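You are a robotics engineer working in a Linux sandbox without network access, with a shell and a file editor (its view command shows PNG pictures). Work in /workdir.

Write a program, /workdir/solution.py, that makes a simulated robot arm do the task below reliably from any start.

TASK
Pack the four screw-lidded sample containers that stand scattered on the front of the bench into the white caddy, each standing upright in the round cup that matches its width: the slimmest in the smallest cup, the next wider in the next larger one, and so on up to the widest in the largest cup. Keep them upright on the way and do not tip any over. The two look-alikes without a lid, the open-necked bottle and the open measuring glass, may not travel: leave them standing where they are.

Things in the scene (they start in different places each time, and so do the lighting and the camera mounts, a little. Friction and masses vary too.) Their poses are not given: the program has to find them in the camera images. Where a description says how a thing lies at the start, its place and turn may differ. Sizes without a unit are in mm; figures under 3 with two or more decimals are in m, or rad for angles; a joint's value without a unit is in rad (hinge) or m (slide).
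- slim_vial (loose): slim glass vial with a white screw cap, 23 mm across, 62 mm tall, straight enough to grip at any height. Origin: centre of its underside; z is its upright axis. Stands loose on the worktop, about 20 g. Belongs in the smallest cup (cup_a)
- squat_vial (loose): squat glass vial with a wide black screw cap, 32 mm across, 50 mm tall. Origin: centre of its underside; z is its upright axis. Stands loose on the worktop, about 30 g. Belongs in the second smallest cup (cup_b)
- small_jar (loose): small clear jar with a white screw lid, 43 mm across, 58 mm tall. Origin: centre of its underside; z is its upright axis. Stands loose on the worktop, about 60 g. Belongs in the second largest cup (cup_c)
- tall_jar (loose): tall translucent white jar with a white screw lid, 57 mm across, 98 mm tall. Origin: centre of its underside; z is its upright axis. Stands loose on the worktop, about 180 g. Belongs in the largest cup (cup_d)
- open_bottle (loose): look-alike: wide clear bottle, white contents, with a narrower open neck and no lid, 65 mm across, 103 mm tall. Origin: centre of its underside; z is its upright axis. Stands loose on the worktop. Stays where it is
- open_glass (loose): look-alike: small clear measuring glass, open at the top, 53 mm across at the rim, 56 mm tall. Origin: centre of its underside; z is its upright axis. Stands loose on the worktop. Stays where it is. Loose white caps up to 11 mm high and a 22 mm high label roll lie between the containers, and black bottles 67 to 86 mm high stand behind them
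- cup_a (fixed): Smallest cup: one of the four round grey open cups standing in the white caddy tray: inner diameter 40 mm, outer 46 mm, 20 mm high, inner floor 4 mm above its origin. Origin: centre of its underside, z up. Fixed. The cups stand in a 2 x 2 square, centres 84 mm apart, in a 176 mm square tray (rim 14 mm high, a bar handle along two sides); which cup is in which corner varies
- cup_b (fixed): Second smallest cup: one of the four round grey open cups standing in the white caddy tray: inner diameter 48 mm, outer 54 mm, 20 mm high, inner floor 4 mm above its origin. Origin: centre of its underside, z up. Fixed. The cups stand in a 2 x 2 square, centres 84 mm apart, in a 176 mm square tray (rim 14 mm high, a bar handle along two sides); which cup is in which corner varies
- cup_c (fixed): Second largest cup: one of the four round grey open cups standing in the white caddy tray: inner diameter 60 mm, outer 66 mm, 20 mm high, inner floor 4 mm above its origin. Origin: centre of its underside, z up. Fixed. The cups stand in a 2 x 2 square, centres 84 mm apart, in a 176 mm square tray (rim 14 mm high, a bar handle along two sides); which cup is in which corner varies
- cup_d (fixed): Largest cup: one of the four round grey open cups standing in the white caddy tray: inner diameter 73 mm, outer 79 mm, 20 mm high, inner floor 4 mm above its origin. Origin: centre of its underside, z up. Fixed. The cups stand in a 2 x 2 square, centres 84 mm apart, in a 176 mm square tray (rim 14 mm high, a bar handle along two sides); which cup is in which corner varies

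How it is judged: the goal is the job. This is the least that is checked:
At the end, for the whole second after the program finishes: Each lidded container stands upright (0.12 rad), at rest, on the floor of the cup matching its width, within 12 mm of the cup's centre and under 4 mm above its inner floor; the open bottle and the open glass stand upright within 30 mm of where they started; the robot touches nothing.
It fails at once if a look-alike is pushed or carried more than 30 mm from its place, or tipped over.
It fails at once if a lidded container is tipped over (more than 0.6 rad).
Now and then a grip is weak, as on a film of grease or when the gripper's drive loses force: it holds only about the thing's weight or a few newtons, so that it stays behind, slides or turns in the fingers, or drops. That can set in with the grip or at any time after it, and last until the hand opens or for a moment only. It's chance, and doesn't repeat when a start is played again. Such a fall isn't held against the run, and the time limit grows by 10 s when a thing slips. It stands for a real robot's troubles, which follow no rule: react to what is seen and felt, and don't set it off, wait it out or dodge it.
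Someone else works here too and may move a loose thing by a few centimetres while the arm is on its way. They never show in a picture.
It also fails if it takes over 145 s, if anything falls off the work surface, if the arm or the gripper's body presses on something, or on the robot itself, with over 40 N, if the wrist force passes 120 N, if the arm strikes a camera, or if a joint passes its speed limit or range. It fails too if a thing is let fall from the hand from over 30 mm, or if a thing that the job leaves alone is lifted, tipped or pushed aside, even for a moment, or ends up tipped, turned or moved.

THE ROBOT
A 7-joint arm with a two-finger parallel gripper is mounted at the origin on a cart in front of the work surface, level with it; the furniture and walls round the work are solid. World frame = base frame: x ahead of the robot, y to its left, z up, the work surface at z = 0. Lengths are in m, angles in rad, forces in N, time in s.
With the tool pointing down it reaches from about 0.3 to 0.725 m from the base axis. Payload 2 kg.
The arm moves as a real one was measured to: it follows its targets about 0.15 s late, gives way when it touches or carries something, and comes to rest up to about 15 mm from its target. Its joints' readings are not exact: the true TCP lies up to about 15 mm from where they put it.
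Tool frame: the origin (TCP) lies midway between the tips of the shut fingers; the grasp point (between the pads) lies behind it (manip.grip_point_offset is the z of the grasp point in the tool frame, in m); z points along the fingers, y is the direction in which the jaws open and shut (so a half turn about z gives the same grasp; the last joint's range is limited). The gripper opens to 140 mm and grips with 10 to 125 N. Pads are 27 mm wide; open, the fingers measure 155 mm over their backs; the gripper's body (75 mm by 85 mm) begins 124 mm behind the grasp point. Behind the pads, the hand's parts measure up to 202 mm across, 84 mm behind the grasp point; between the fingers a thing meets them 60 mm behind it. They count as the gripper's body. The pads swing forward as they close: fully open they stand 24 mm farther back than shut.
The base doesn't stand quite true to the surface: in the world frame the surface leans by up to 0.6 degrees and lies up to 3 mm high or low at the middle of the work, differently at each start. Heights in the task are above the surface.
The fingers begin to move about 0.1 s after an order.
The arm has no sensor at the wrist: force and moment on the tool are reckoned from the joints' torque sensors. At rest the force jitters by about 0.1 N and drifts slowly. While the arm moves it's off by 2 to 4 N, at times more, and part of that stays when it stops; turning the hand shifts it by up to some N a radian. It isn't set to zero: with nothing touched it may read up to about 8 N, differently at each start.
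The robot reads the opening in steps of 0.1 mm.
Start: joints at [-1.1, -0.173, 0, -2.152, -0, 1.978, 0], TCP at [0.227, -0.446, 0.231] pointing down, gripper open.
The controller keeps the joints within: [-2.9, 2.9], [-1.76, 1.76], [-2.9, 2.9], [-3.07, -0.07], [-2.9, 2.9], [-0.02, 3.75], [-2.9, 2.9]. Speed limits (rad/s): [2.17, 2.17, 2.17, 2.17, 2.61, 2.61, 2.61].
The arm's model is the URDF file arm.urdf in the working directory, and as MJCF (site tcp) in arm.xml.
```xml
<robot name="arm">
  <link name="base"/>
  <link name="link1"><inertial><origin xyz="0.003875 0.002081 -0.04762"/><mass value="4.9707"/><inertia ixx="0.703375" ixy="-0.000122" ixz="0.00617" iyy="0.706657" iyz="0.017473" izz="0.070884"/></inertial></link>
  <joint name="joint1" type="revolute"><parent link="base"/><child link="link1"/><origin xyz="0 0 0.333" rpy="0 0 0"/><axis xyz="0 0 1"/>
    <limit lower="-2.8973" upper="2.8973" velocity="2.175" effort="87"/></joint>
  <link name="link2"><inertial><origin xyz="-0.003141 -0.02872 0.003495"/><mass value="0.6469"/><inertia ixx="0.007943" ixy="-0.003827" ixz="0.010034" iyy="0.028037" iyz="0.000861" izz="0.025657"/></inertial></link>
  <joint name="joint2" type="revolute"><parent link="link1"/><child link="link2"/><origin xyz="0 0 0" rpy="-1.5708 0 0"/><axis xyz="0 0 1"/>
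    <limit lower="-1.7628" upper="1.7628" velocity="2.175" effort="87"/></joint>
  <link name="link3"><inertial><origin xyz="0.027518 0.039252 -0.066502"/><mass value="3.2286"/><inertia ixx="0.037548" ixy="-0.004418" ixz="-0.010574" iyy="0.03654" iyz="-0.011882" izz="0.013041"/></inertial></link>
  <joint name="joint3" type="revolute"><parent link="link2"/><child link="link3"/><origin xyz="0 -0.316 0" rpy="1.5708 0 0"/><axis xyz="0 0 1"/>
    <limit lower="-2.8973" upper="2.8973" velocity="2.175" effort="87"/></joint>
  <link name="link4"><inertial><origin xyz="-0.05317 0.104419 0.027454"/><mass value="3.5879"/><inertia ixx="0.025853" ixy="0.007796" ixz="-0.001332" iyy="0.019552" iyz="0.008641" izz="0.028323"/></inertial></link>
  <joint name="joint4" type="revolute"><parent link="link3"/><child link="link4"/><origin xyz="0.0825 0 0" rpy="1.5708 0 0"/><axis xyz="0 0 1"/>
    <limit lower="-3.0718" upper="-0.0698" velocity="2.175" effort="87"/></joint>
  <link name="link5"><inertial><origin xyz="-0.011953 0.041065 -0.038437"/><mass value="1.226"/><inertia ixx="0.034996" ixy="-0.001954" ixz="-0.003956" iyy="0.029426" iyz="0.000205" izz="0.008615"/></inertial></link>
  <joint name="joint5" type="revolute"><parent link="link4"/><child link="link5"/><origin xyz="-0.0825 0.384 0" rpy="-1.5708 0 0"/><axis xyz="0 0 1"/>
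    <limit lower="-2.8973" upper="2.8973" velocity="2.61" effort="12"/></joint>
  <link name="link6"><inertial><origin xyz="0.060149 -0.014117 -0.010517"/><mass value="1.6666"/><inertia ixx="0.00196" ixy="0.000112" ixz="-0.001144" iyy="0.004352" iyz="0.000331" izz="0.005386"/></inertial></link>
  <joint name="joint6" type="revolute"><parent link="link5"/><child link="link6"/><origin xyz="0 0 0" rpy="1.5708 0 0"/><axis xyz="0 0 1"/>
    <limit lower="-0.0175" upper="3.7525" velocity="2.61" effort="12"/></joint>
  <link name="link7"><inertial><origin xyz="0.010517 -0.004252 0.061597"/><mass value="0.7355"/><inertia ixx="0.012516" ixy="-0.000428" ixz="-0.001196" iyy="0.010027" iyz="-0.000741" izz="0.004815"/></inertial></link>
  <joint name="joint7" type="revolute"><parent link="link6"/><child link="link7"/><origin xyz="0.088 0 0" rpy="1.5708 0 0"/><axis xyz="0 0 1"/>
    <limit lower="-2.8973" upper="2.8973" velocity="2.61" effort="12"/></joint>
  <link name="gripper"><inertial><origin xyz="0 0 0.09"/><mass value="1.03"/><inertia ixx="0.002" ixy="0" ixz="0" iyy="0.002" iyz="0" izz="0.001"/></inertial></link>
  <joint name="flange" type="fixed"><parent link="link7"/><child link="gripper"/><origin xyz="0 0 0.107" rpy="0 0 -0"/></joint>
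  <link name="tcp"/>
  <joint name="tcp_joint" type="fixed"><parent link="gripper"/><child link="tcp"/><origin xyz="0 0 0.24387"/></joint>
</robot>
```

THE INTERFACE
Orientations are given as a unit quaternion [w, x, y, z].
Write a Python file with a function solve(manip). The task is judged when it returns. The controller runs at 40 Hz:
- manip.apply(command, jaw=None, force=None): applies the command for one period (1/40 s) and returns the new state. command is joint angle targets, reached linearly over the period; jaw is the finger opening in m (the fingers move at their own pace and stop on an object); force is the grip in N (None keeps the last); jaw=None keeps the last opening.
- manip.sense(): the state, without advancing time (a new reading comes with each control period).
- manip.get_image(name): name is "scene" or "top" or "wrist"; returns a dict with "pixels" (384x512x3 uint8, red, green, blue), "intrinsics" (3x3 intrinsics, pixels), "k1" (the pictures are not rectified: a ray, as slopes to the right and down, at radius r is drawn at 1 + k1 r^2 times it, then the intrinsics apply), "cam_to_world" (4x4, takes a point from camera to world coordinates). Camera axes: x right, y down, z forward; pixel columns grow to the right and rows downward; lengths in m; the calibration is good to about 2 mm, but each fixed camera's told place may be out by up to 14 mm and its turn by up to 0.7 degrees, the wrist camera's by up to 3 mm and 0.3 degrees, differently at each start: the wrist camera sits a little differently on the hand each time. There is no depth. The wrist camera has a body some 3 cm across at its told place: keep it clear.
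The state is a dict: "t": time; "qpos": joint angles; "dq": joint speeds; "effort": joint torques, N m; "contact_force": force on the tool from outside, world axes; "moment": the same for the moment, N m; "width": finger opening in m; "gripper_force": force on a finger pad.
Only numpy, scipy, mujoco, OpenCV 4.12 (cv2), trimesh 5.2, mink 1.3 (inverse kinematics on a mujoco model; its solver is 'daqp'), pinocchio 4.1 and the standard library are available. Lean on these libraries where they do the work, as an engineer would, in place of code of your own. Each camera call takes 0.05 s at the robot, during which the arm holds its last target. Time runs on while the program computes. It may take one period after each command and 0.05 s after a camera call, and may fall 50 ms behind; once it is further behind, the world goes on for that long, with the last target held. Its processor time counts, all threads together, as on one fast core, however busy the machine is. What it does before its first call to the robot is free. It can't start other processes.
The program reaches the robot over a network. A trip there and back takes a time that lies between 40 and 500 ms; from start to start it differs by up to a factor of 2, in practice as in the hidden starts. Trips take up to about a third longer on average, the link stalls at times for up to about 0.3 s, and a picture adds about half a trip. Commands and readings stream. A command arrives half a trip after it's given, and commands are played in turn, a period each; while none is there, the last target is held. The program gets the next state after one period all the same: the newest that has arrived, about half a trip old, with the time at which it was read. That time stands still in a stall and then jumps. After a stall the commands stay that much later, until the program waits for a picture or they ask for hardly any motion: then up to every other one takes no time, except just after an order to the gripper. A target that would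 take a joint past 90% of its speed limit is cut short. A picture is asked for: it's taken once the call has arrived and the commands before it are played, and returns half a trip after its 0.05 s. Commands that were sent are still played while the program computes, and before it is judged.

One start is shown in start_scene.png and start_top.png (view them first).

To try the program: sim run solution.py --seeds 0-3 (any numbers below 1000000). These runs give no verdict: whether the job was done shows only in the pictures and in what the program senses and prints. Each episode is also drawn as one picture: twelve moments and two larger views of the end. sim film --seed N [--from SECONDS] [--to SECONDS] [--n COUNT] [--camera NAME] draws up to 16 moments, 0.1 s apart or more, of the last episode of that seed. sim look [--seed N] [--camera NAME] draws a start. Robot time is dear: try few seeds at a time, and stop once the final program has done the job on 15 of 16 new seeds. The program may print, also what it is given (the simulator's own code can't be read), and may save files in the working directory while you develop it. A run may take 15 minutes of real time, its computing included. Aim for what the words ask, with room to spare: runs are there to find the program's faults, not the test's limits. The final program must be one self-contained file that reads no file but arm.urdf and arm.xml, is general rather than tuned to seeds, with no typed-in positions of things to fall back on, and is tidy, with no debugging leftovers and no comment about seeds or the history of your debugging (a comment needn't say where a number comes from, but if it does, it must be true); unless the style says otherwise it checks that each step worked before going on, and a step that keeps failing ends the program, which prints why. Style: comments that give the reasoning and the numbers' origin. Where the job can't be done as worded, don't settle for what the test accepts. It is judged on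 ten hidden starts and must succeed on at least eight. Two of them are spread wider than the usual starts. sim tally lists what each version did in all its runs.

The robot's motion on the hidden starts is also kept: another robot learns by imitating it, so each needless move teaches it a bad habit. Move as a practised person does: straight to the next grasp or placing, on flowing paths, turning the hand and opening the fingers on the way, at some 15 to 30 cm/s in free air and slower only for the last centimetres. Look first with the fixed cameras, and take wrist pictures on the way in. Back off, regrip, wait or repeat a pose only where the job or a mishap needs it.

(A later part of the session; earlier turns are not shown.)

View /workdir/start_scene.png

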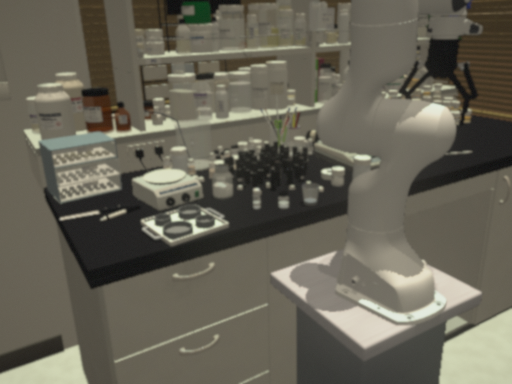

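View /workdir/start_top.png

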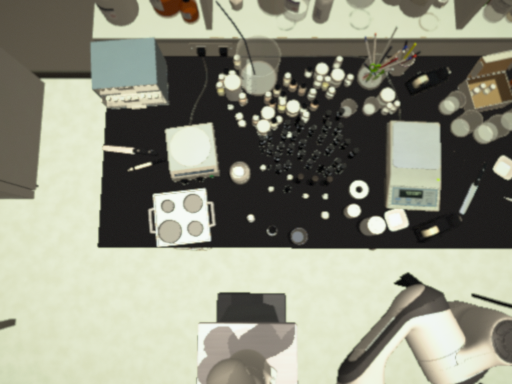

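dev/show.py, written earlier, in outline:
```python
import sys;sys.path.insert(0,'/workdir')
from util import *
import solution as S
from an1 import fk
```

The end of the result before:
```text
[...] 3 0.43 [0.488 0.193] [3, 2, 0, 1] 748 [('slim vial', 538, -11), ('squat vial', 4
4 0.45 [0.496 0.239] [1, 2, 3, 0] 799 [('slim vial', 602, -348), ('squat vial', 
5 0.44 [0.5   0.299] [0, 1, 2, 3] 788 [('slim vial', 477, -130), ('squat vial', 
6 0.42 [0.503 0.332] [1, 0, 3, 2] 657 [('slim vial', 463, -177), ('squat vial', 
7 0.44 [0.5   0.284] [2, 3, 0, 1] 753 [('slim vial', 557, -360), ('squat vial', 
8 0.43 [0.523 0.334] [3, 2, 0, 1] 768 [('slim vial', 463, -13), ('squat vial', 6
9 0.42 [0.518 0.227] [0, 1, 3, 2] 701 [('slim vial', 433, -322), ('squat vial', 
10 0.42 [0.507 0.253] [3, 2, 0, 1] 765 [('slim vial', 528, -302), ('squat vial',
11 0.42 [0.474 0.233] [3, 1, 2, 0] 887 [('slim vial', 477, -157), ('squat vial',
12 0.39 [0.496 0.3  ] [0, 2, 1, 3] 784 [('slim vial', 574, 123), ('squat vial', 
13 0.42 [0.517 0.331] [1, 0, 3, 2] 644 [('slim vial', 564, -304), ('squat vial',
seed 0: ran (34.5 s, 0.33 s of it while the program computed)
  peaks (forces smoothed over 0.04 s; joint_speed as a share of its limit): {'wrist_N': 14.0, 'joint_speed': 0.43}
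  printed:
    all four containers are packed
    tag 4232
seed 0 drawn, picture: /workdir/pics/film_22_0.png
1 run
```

```bash
cd /workdir/dev; python show.py 4232
```

View /workdir/pics/r4232.png

View /workdir/pics/film_22_0.png

```text
== 4232
approach  slim vial     0-  70 t=  2.5 goal[ 440.2 -179.2   92. ] yaw -1.09 pos[ 433.  -188.8    1.8] err[-0.8 -1.6  0.2] sup[1.0, 1.0, 1.0]
grasp     slim vial    70- 113 t=  3.6 goal[ 433.  -188.8   28.8] yaw -1.09 inhand[-2.7 -0.5 24.9] err[-1.1 -2.4 -0.1] w 20.7 F 30 sup[1.0]
carry     slim vial   113- 194 t=  5.9 goal[531.4 149.5  67.4] yaw -0.67 w 20.7..20.7 Fmin 30 zmax 103
set_down  slim vial   194- 258 t=  7.7 goal[535.3 146.1  40.7] yaw -0.67 off[ 2.6 -1.9  5.8] caddy[503.4 199.4   5.5] dF 47.9 sup[0.86, 0.86]
approach  small jar   258- 326 t=  9.7 goal[ 526.2 -121.3  117. ] yaw -0.23 pos[ 527.3 -119.8    1.5] err[-0.5 -2.  -0.3] sup[1.0, 1.0, 1.0]
grasp     small jar   326- 373 t= 10.9 goal[ 527.3 -119.8   28.5] yaw -0.23 inhand[ 0.4 -0.9 26.5] err[-0.6 -1.8  0.2] w 37.5 F 30 sup[1.0]
carry     small jar   373- 466 t= 13.5 goal[472.7 249.8  74.5] yaw -0.21 w 37.5..37.5 Fmin 30 zmax 138
set_down  small jar   466- 529 t= 15.3 goal[473.2 250.8  40.8] yaw -0.21 off[ 1.9 -1.   3.2] caddy[504.  200.3   6.6] dF 23.5 sup[0.93]
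approach  squat vial  529- 605 t= 17.5 goal[440.1 -84.9  81. ] yaw -0.19 pos[441.4 -83.2   1.9] err[-0.9 -1.6  0.3] sup[0.98, 0.92]
grasp     squat vial  605- 645 t= 18.5 goal[441.4 -83.2  26.9] yaw -0.19 inhand[-0.6 -0.5 24.2] err[-0.3 -1.8 -0.1] w 28.0 F 29 sup[1.0]
carry     squat vial  645- 722 t= 20.7 goal[555.7 229.9  73.3] yaw -0.16 w 28.0..28.0 Fmin 29 zmax 124
set_down  squat vial  722- 786 t= 22.6 goal[555.7 230.   39.2] yaw -0.16 off[ 1.6 -1.7  2.9] caddy[504.  200.5   7.6] dF 29.5 sup[0.93]
approach  tall jar    786- 895 t= 25.8 goal[ 483.6 -331.2  130.4] yaw -0.15 pos[ 483.6 -330.8    0.9] err[-1.5 -2.3 -0.5] sup[1.0, 0.98, 0.02]
grasp     tall jar    895- 939 t= 26.9 goal[ 483.6 -330.8   55.9] yaw -0.15 inhand[ 1.8 -1.7 55. ] err[-1.8 -2.2  0. ] w 52.1 F 31 sup[1.0]
carry     tall jar    939-1043 t= 29.9 goal[452.  168.1 105.1] yaw 0.51 w 52.1..52.1 Fmin 31 zmax 138
set_down  tall jar   1043-1106 t= 31.8 goal[451.5 169.7  68.3] yaw 0.51 off[ 1.9 -2.4  2.5] caddy[503.5 202.1   6.3] dF 10.0 sup[0.99]
withdraw  None       1106-1136 t= 32.7 goal[451.5 169.7 151.3] yaw 0.51 sup[]
```

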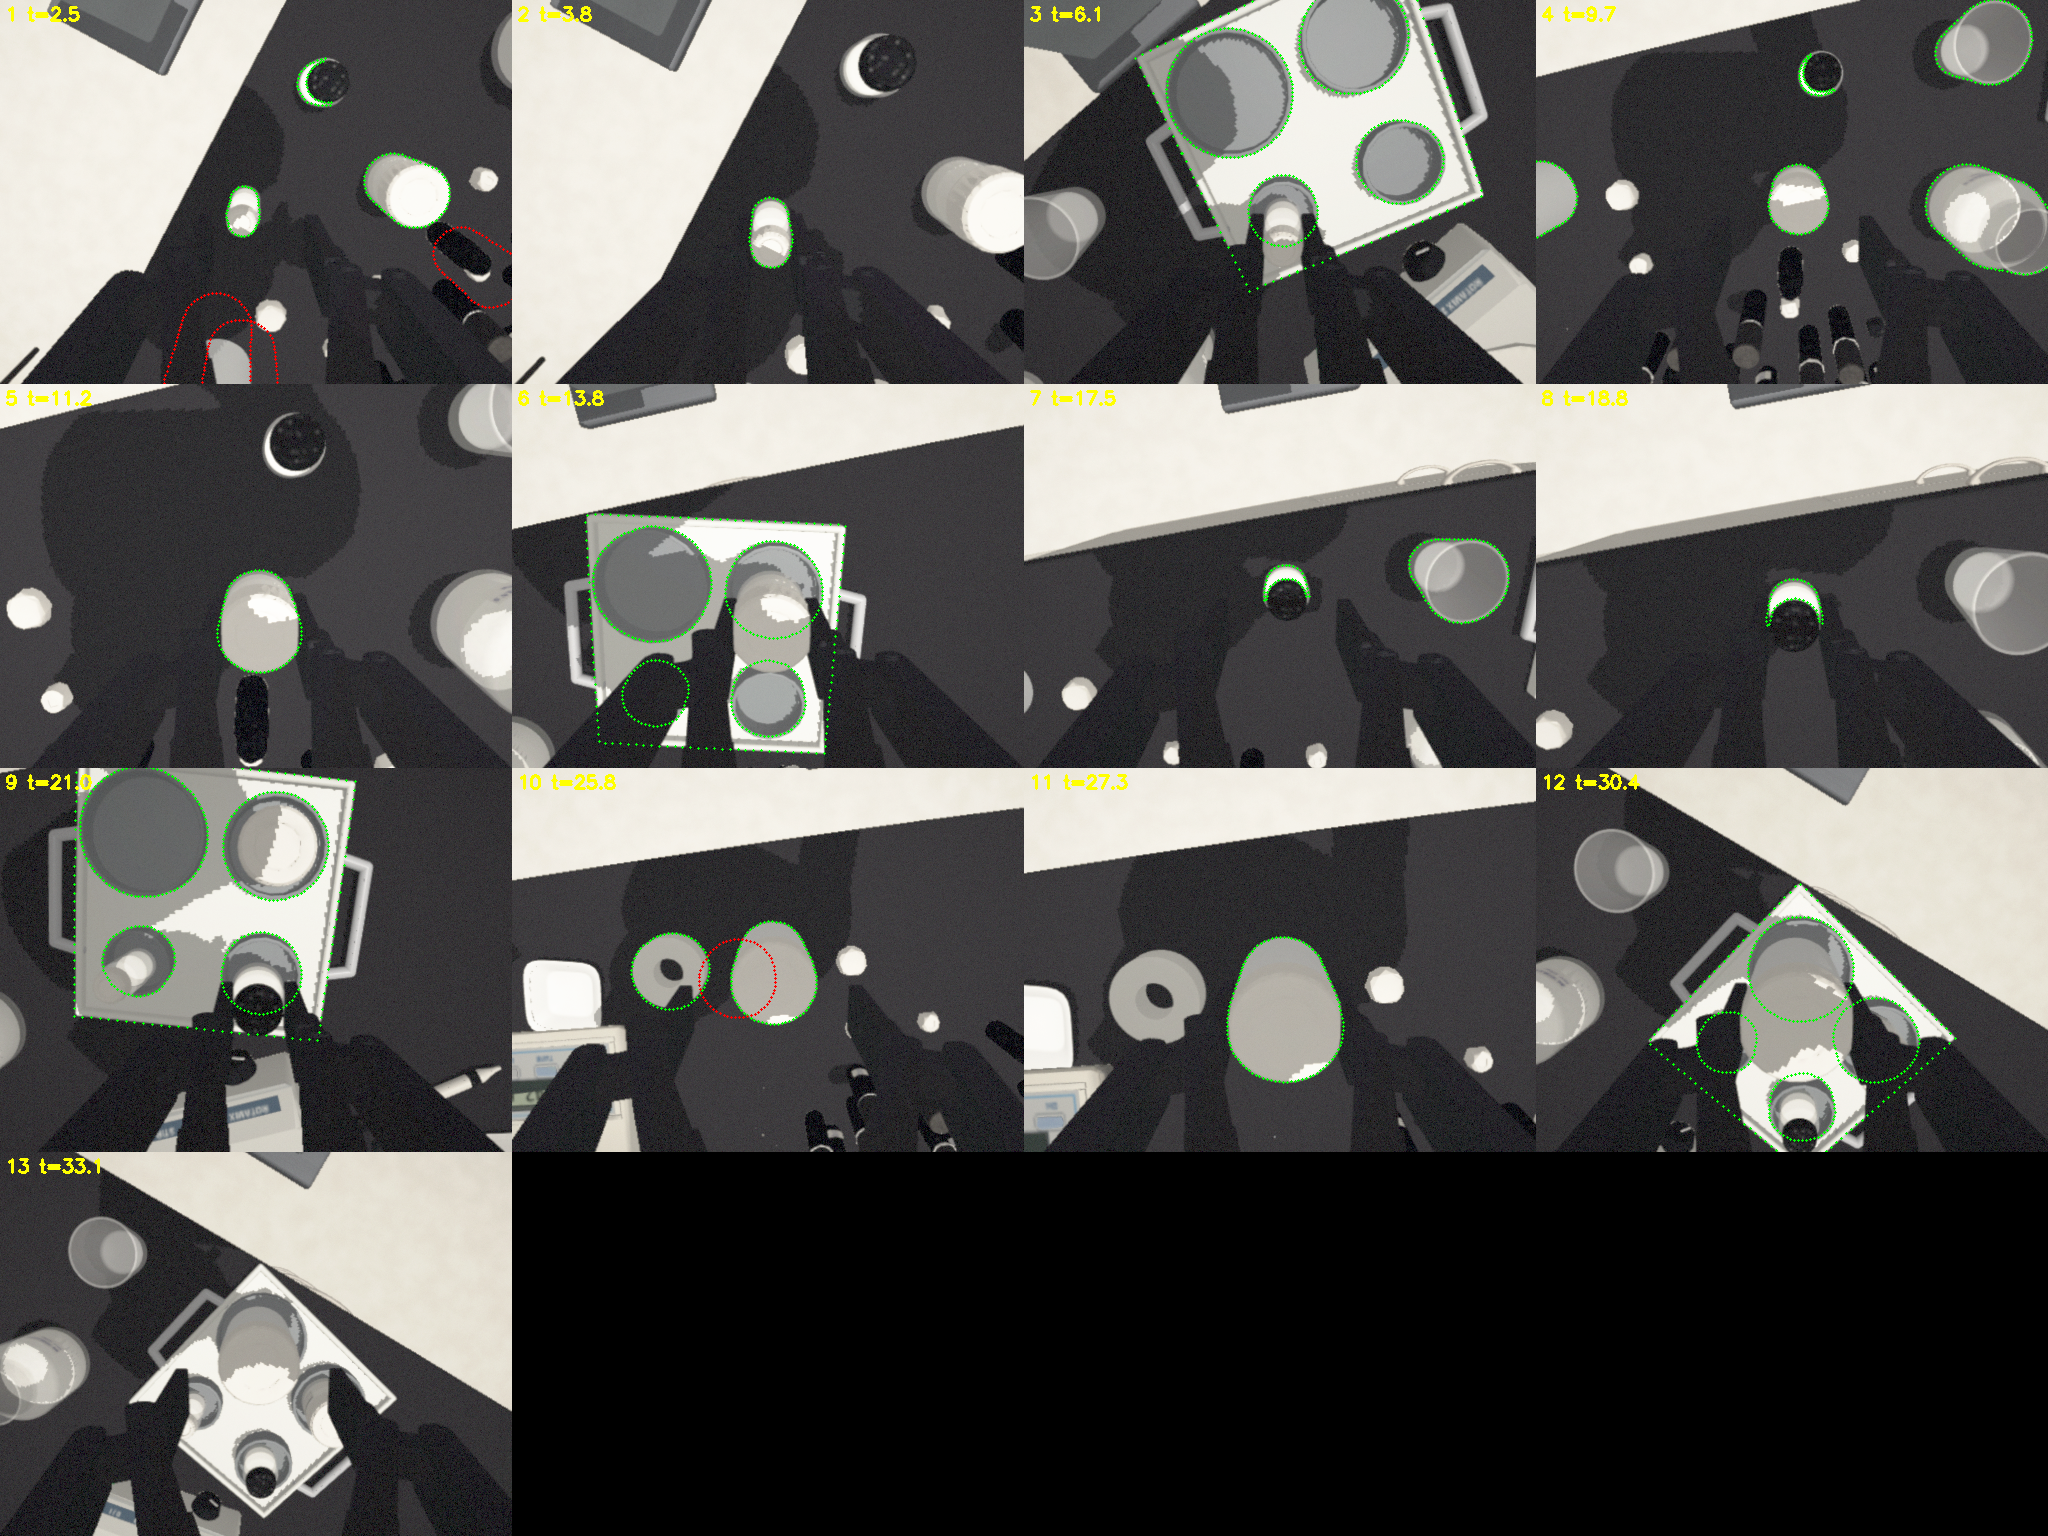

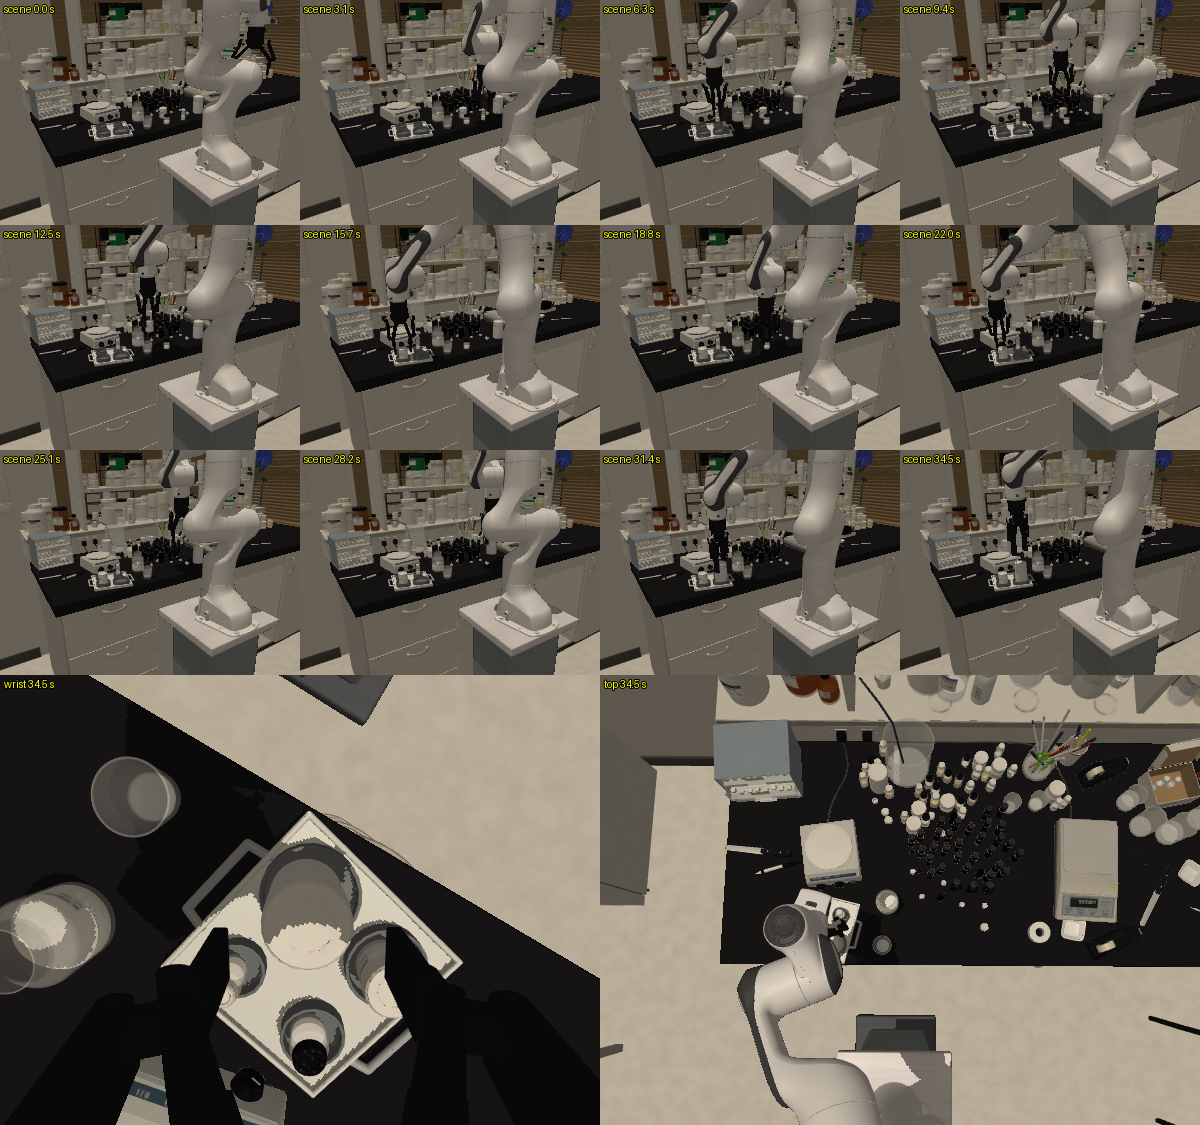

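```bash
cd /workdir/dev; python -c "
from show import *
log,pics,ev,fits=pickle.load(open('../data/run_4232.pkl','rb'))
for k,n,im,s in pics[1:]: print(k,(s['qpos']+S.Arm.READING_ERROR-log[k-1][4])*1e3,log[k-1][4][[2,4]]*1e3)
for i in range(194,275): g,c,s,j,q=log[i];print(i,round(s['t'],2),g[:3]*1e3,fk(s['qpos']+S.Arm.READING_ERROR)[:3,3]*1e3,s['contact_force'],round(s['width']*1e3,1),round(s['gripper_force']))
"
```

```text
70 [ 0.1 -0.  -2.4  1.  -3.8 -2.  -2.7] [0.  0.1]
113 [-1.3  0.8 -2.9  1.3 -5.3 -0.3 -2. ] [ 0. -0.]
194 [ 2.2  3.6 -3.2  4.  -5.3 -3.3 -2.3] [-0. -0.]
326 [ 2.8  0.8 -3.5  0.3 -7.1  0.1 -0.7] [-0. -0.]
373 [ 2.4 -0.6 -3.6  0.1 -7.3  0.1 -1.3] [-0. -0.]
466 [ 3.   3.4 -3.9  2.5 -7.3 -1.2 -0.7] [-0. -0.]
605 [ 2.6 -2.4 -4.  -1.6 -7.7 -0.6  0.8] [ 0. -0.]
645 [ 2.1  0.8 -3.9  1.2 -7.8 -0.2 -1.3] [ 0. -0.]
722 [ 3.4  4.1 -4.   4.  -7.8 -0.9 -0.9] [-0. -0.]
895 [ 2.8  1.8 -4.1  1.2 -7.9 -0.4  0.4] [-0. -0.]
939 [ 2.3  0.2 -4.1  0.9 -8.5 -0.4 -0.2] [-0. -0.]
1043 [ 10.    4.6 -12.2   0.9  -9.5   0.5  -1.4] [ 0. -0.]
1136 [ 10.1  -4.3 -12.2  -3.4  -9.5  -0.   -1.2] [ 0. -0.]
194 6.15 [531.4 149.4  67.3] [532.  148.   66.8] [-0.3  4.4 -5.5] 20.7 30
195 6.18 [531.5 149.4  67.1] [532.  148.   66.8] [-0.4  4.2 -5.5] 20.7 30
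196 6.21 [531.7 149.2  66.8] [532.  148.   66.8] [-0.2  3.8 -5.6] 20.7 30
197 6.23 [532.1 148.9  66.1] [532.  148.   66.8] [-0.3  3.8 -5.5] 20.7 30
198 6.26 [532.6 148.5  65. ] [532.  148.   66.8] [-0.3  3.8 -5.9] 20.7 30
199 6.27 [533.1 147.9  63.5] [532.  148.   66.8] [-0.3  3.6 -5.9] 20.7 30
200 6.29 [533.8 147.4  61.5] [532.  148.   66.8] [-0.2  3.8 -5.8] 20.7 30
201 6.33 [534.4 146.9  59. ] [532.  148.   66.8] [-0.1  4.2 -5.8] 20.7 30
202 6.35 [534.8 146.5  56.3] [532.  148.   66.8] [-0.1  4.2 -5.5] 20.7 30
203 6.38 [535.1 146.2  53.4] [532.  147.9  66.7] [ 0.3  4.1 -5.4] 20.7 30
204 6.4 [535.2 146.1  50.6] [532.  147.9  66.6] [-0.4  3.6 -4.6] 20.7 30
205 6.42 [535.3 146.1  48.1] [532.1 147.8  66.3] [-1.5  3.9 -3.3] 20.7 30
206 6.45 [535.3 146.1  45.7] [532.3 147.7  65.6] [-1.   3.9 -3. ] 20.7 30
207 6.48 [535.3 146.1  43.6] [532.8 147.2  64. ] [-0.8  2.8 -1.5] 20.7 30
208 6.51 [535.3 146.1  41.7] [533.3 146.6  62.2] [-1.5  2.6 -2.1] 20.7 30
209 6.53 [535.3 146.1  39.9] [533.8 146.   60. ] [-0.4  1.4 -3.2] 20.7 30
210 6.56 [535.3 146.1  38.4] [534.3 145.3  57.2] [-1.6  2.1 -3.8] 20.7 30
211 6.58 [535.3 146.1  36.9] [534.8 144.8  54.2] [-0.6  3.1 -3.3] 20.7 30
212 6.6 [535.3 146.1  35.7] [535.  144.6  52.1] [ 0.3  0.1 -3.2] 20.7 30
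213 6.63 [535.3 146.1  34.5] [535.4 144.3  48. ] [ 0.1  2.6 -4.3] 20.7 30
214 6.64 [535.3 146.1  33.5] [535.4 144.2  47.1] [-0.3  3.  -4.4] 20.7 30
215 6.68 [535.3 146.1  32.6] [535.5 144.2  42.6] [-0.5  3.2 -5.6] 20.7 30
216 6.71 [535.3 146.1  31.9] [535.6 144.2  40.5] [-10.3  -1.9  42.4] 20.7 35
217 6.72 [535.3 146.1  31.5] [536.4 144.1  40.8] [ 2.4  3.5 -1.3] 20.7 30
218 6.76 [535.3 146.1  31.2] [537.6 144.4  41. ] [-1.5  2.9 -3. ] 20.7 30
219 6.78 [535.3 146.1  31.1] [537.7 144.4  40.8] [-3.9  1.   7. ] 20.7 31
220 6.81 [535.3 146.1  31. ] [537.9 144.4  40.8] [-3.8  2.1  3.4] 20.7 30
221 6.83 [535.3 146.1  31. ] [537.9 144.4  40.8] [-3.7  2.   4.6] 20.7 30
222 6.85 [535.3 146.1  30.9] [537.8 144.4  40.7] [-4.2  1.9  5.6] 20.7 30
223 6.88 [535.3 146.1  30.9] [537.9 144.4  40.7] [-4.3  2.3  5.9] 20.7 30
224 6.91 [535.3 146.1  30.9] [537.9 144.4  40.7] [-4.4  2.3  6.5] 20.7 30
225 6.93 [535.3 146.1  30.9] [537.9 144.4  40.7] [-4.3  2.3  6.7] 20.7 30
226 6.95 [535.3 146.1  30.9] [537.9 144.4  40.7] [-4.5  2.2  6.8] 20.7 30
227 6.98 [535.3 146.1  30.9] [537.9 144.3  40.7] [-4.6  2.3  6.6] 20.7 30
228 7.0 [535.3 146.1  30.9] [537.9 144.4  40.7] [-4.5  2.4  6.6] 20.7 31
229 7.03 [535.3 146.1  30.9] [537.9 144.4  40.7] [-4.3  1.8  6.8] 20.7 31
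230 7.05 [535.3 146.1  30.9] [537.9 144.3  40.7] [-4.4  1.9  7. ] 20.7 31
231 7.08 [535.3 146.1  30.9] [537.8 144.3  40.7] [-4.4  2.1  7.2] 20.7 31
232 7.1 [535.3 146.1  30.9] [537.8 144.3  40.7] [-4.6  2.3  7.4] 20.7 31
233 7.13 [535.3 146.1  30.9] [537.8 144.3  40.7] [-4.6  2.2  7.4] 20.7 31
234 7.16 [535.3 146.1  30.9] [537.9 144.4  40.7] [-4.5  2.2  7.6] 20.7 31
235 7.18 [535.3 146.1  30.9] [537.8 144.3  40.7] [-4.6  2.3  7.5] 20.7 31
236 7.2 [535.3 146.1  31. ] [537.8 144.3  40.7] [-4.4  2.4  7.3] 20.7 31
237 7.23 [535.3 146.1  31.2] [537.8 144.4  40.7] [-4.3  2.3  7.4] 20.7 31
238 7.24 [535.3 146.1  31.5] [537.8 144.3  40.7] [-4.2  2.3  7.4] 20.7 31
239 7.28 [535.3 146.1  31.9] [537.8 144.4  40.7] [-4.2  2.3  7.4] 20.7 31
240 7.3 [535.3 146.1  32.5] [537.8 144.4  40.7] [-4.3  2.1  7.3] 20.7 31
241 7.33 [535.3 146.1  33.2] [537.8 144.3  40.7] [-4.2  2.1  7.3] 20.7 31
242 7.36 [535.3 146.1  33.9] [537.8 144.4  40.7] [-4.3  2.   7.2] 20.7 31
243 7.38 [535.3 146.1  34.7] [537.8 144.4  40.7] [-4.1  2.1  7.3] 20.7 31
244 7.39 [535.3 146.1  35.4] [537.9 144.4  40.7] [-4.4  2.   7.4] 20.7 31
245 7.43 [535.3 146.1  36.2] [537.8 144.4  40.7] [-0.2  2.4 -1.7] 23.1 2
246 7.46 [535.3 146.1  36.9] [537.2 144.2  40.2] [ 0.1  2.7 -4. ] 28.6 0
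247 7.47 [535.3 146.1  37.7] [536.6 144.   39.6] [ 1.3  2.5 -4. ] 32.6 0
248 7.49 [535.3 146.1  38.4] [535.9 143.8  39.1] [-0.1  4.  -2.8] 36.8 0
249 7.53 [535.3 146.1  39.1] [534.5 143.4  38.1] [ 0.4  3.  -3.5] 42.3 0
250 7.55 [535.3 146.1  39.7] [533.9 143.3  37.7] [-0.5  4.  -4.7] 42.8 0
251 7.58 [535.3 146.1  40.2] [533.7 143.2  37.5] [ 0.6  3.5 -4.4] 43.0 0
252 7.61 [535.3 146.1  40.5] [533.8 143.3  37.6] [ 0.2  3.8 -3.6] 43.0 0
253 7.62 [535.3 146.1  40.6] [533.9 143.3  37.7] [ 1.   4.  -4.3] 43.0 0
254 7.66 [535.3 146.1  40.7] [534.1 143.3  37.8] [ 1.2  3.7 -4.2] 43.0 0
255 7.68 [535.3 146.1  40.7] [534.3 143.4  37.9] [ 0.6  3.8 -4.1] 43.0 0
256 7.71 [535.3 146.1  40.7] [534.5 143.4  38.1] [ 0.6  3.9 -5.1] 43.0 0
257 7.73 [535.3 146.1  40.7] [534.8 143.5  38.4] [ 0.6  4.1 -5.4] 43.0 0
258 7.76 [535.3 146.1  40.8] [535.1 143.6  38.7] [ 1.2  3.6 -4.3] 43.0 0
259 7.78 [535.3 146.1  41. ] [535.4 143.7  39. ] [ 0.8  4.7 -4.9] 43.0 0
260 7.8 [535.3 146.1  41.4] [535.6 143.8  39.2] [ 0.5  3.7 -4.2] 43.0 0
261 7.83 [535.3 146.   42.2] [535.9 143.8  39.4] [ 0.5  2.7 -3.3] 43.0 0
262 7.86 [535.3 146.   43.5] [536.  143.8  39.5] [ 1.   2.5 -3.2] 43.0 0
263 7.88 [535.3 146.   45.2] [536.  143.8  39.5] [ 0.7  2.5 -3.2] 43.0 0
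264 7.91 [535.3 146.   47.5] [536.  143.9  39.5] [ 0.9  2.6 -3.4] 43.0 0
265 7.93 [535.3 146.   50.2] [536.  143.8  39.5] [ 1.1  2.7 -3.8] 43.0 0
266 7.96 [535.3 145.9  53.4] [536.1 143.8  39.6] [ 0.3  2.4 -3.6] 43.0 0
267 7.98 [535.3 145.8  57.2] [536.1 143.9  39.7] [ 0.6  2.3 -3.6] 43.0 0
268 8.01 [535.3 145.7  61.4] [536.1 143.9  39.9] [ 0.3  2.7 -3.6] 43.0 0
269 8.03 [535.3 145.4  66.2] [536.2 143.9  40.5] [ 0.9  3.  -4.3] 43.0 0
270 8.05 [535.2 144.9  71.4] [536.2 143.9  41. ] [ 1.3  3.7 -4.7] 43.0 0
271 8.07 [535.2 144.1  76.8] [536.3 143.9  41.7] [-0.2  2.4 -5.1] 43.0 0
272 8.11 [535.2 142.9  82.3] [536.4 143.9  44.4] [ 0.2  2.7 -5.8] 43.0 0
273 8.12 [535.1 141.3  87.6] [536.5 144.   46. ] [-1.1  3.2 -5.5] 43.0 0
274 8.15 [535.1 139.2  92.5] [536.6 144.   48.8] [-0.3  1.6 -5.8] 43.0 0
```

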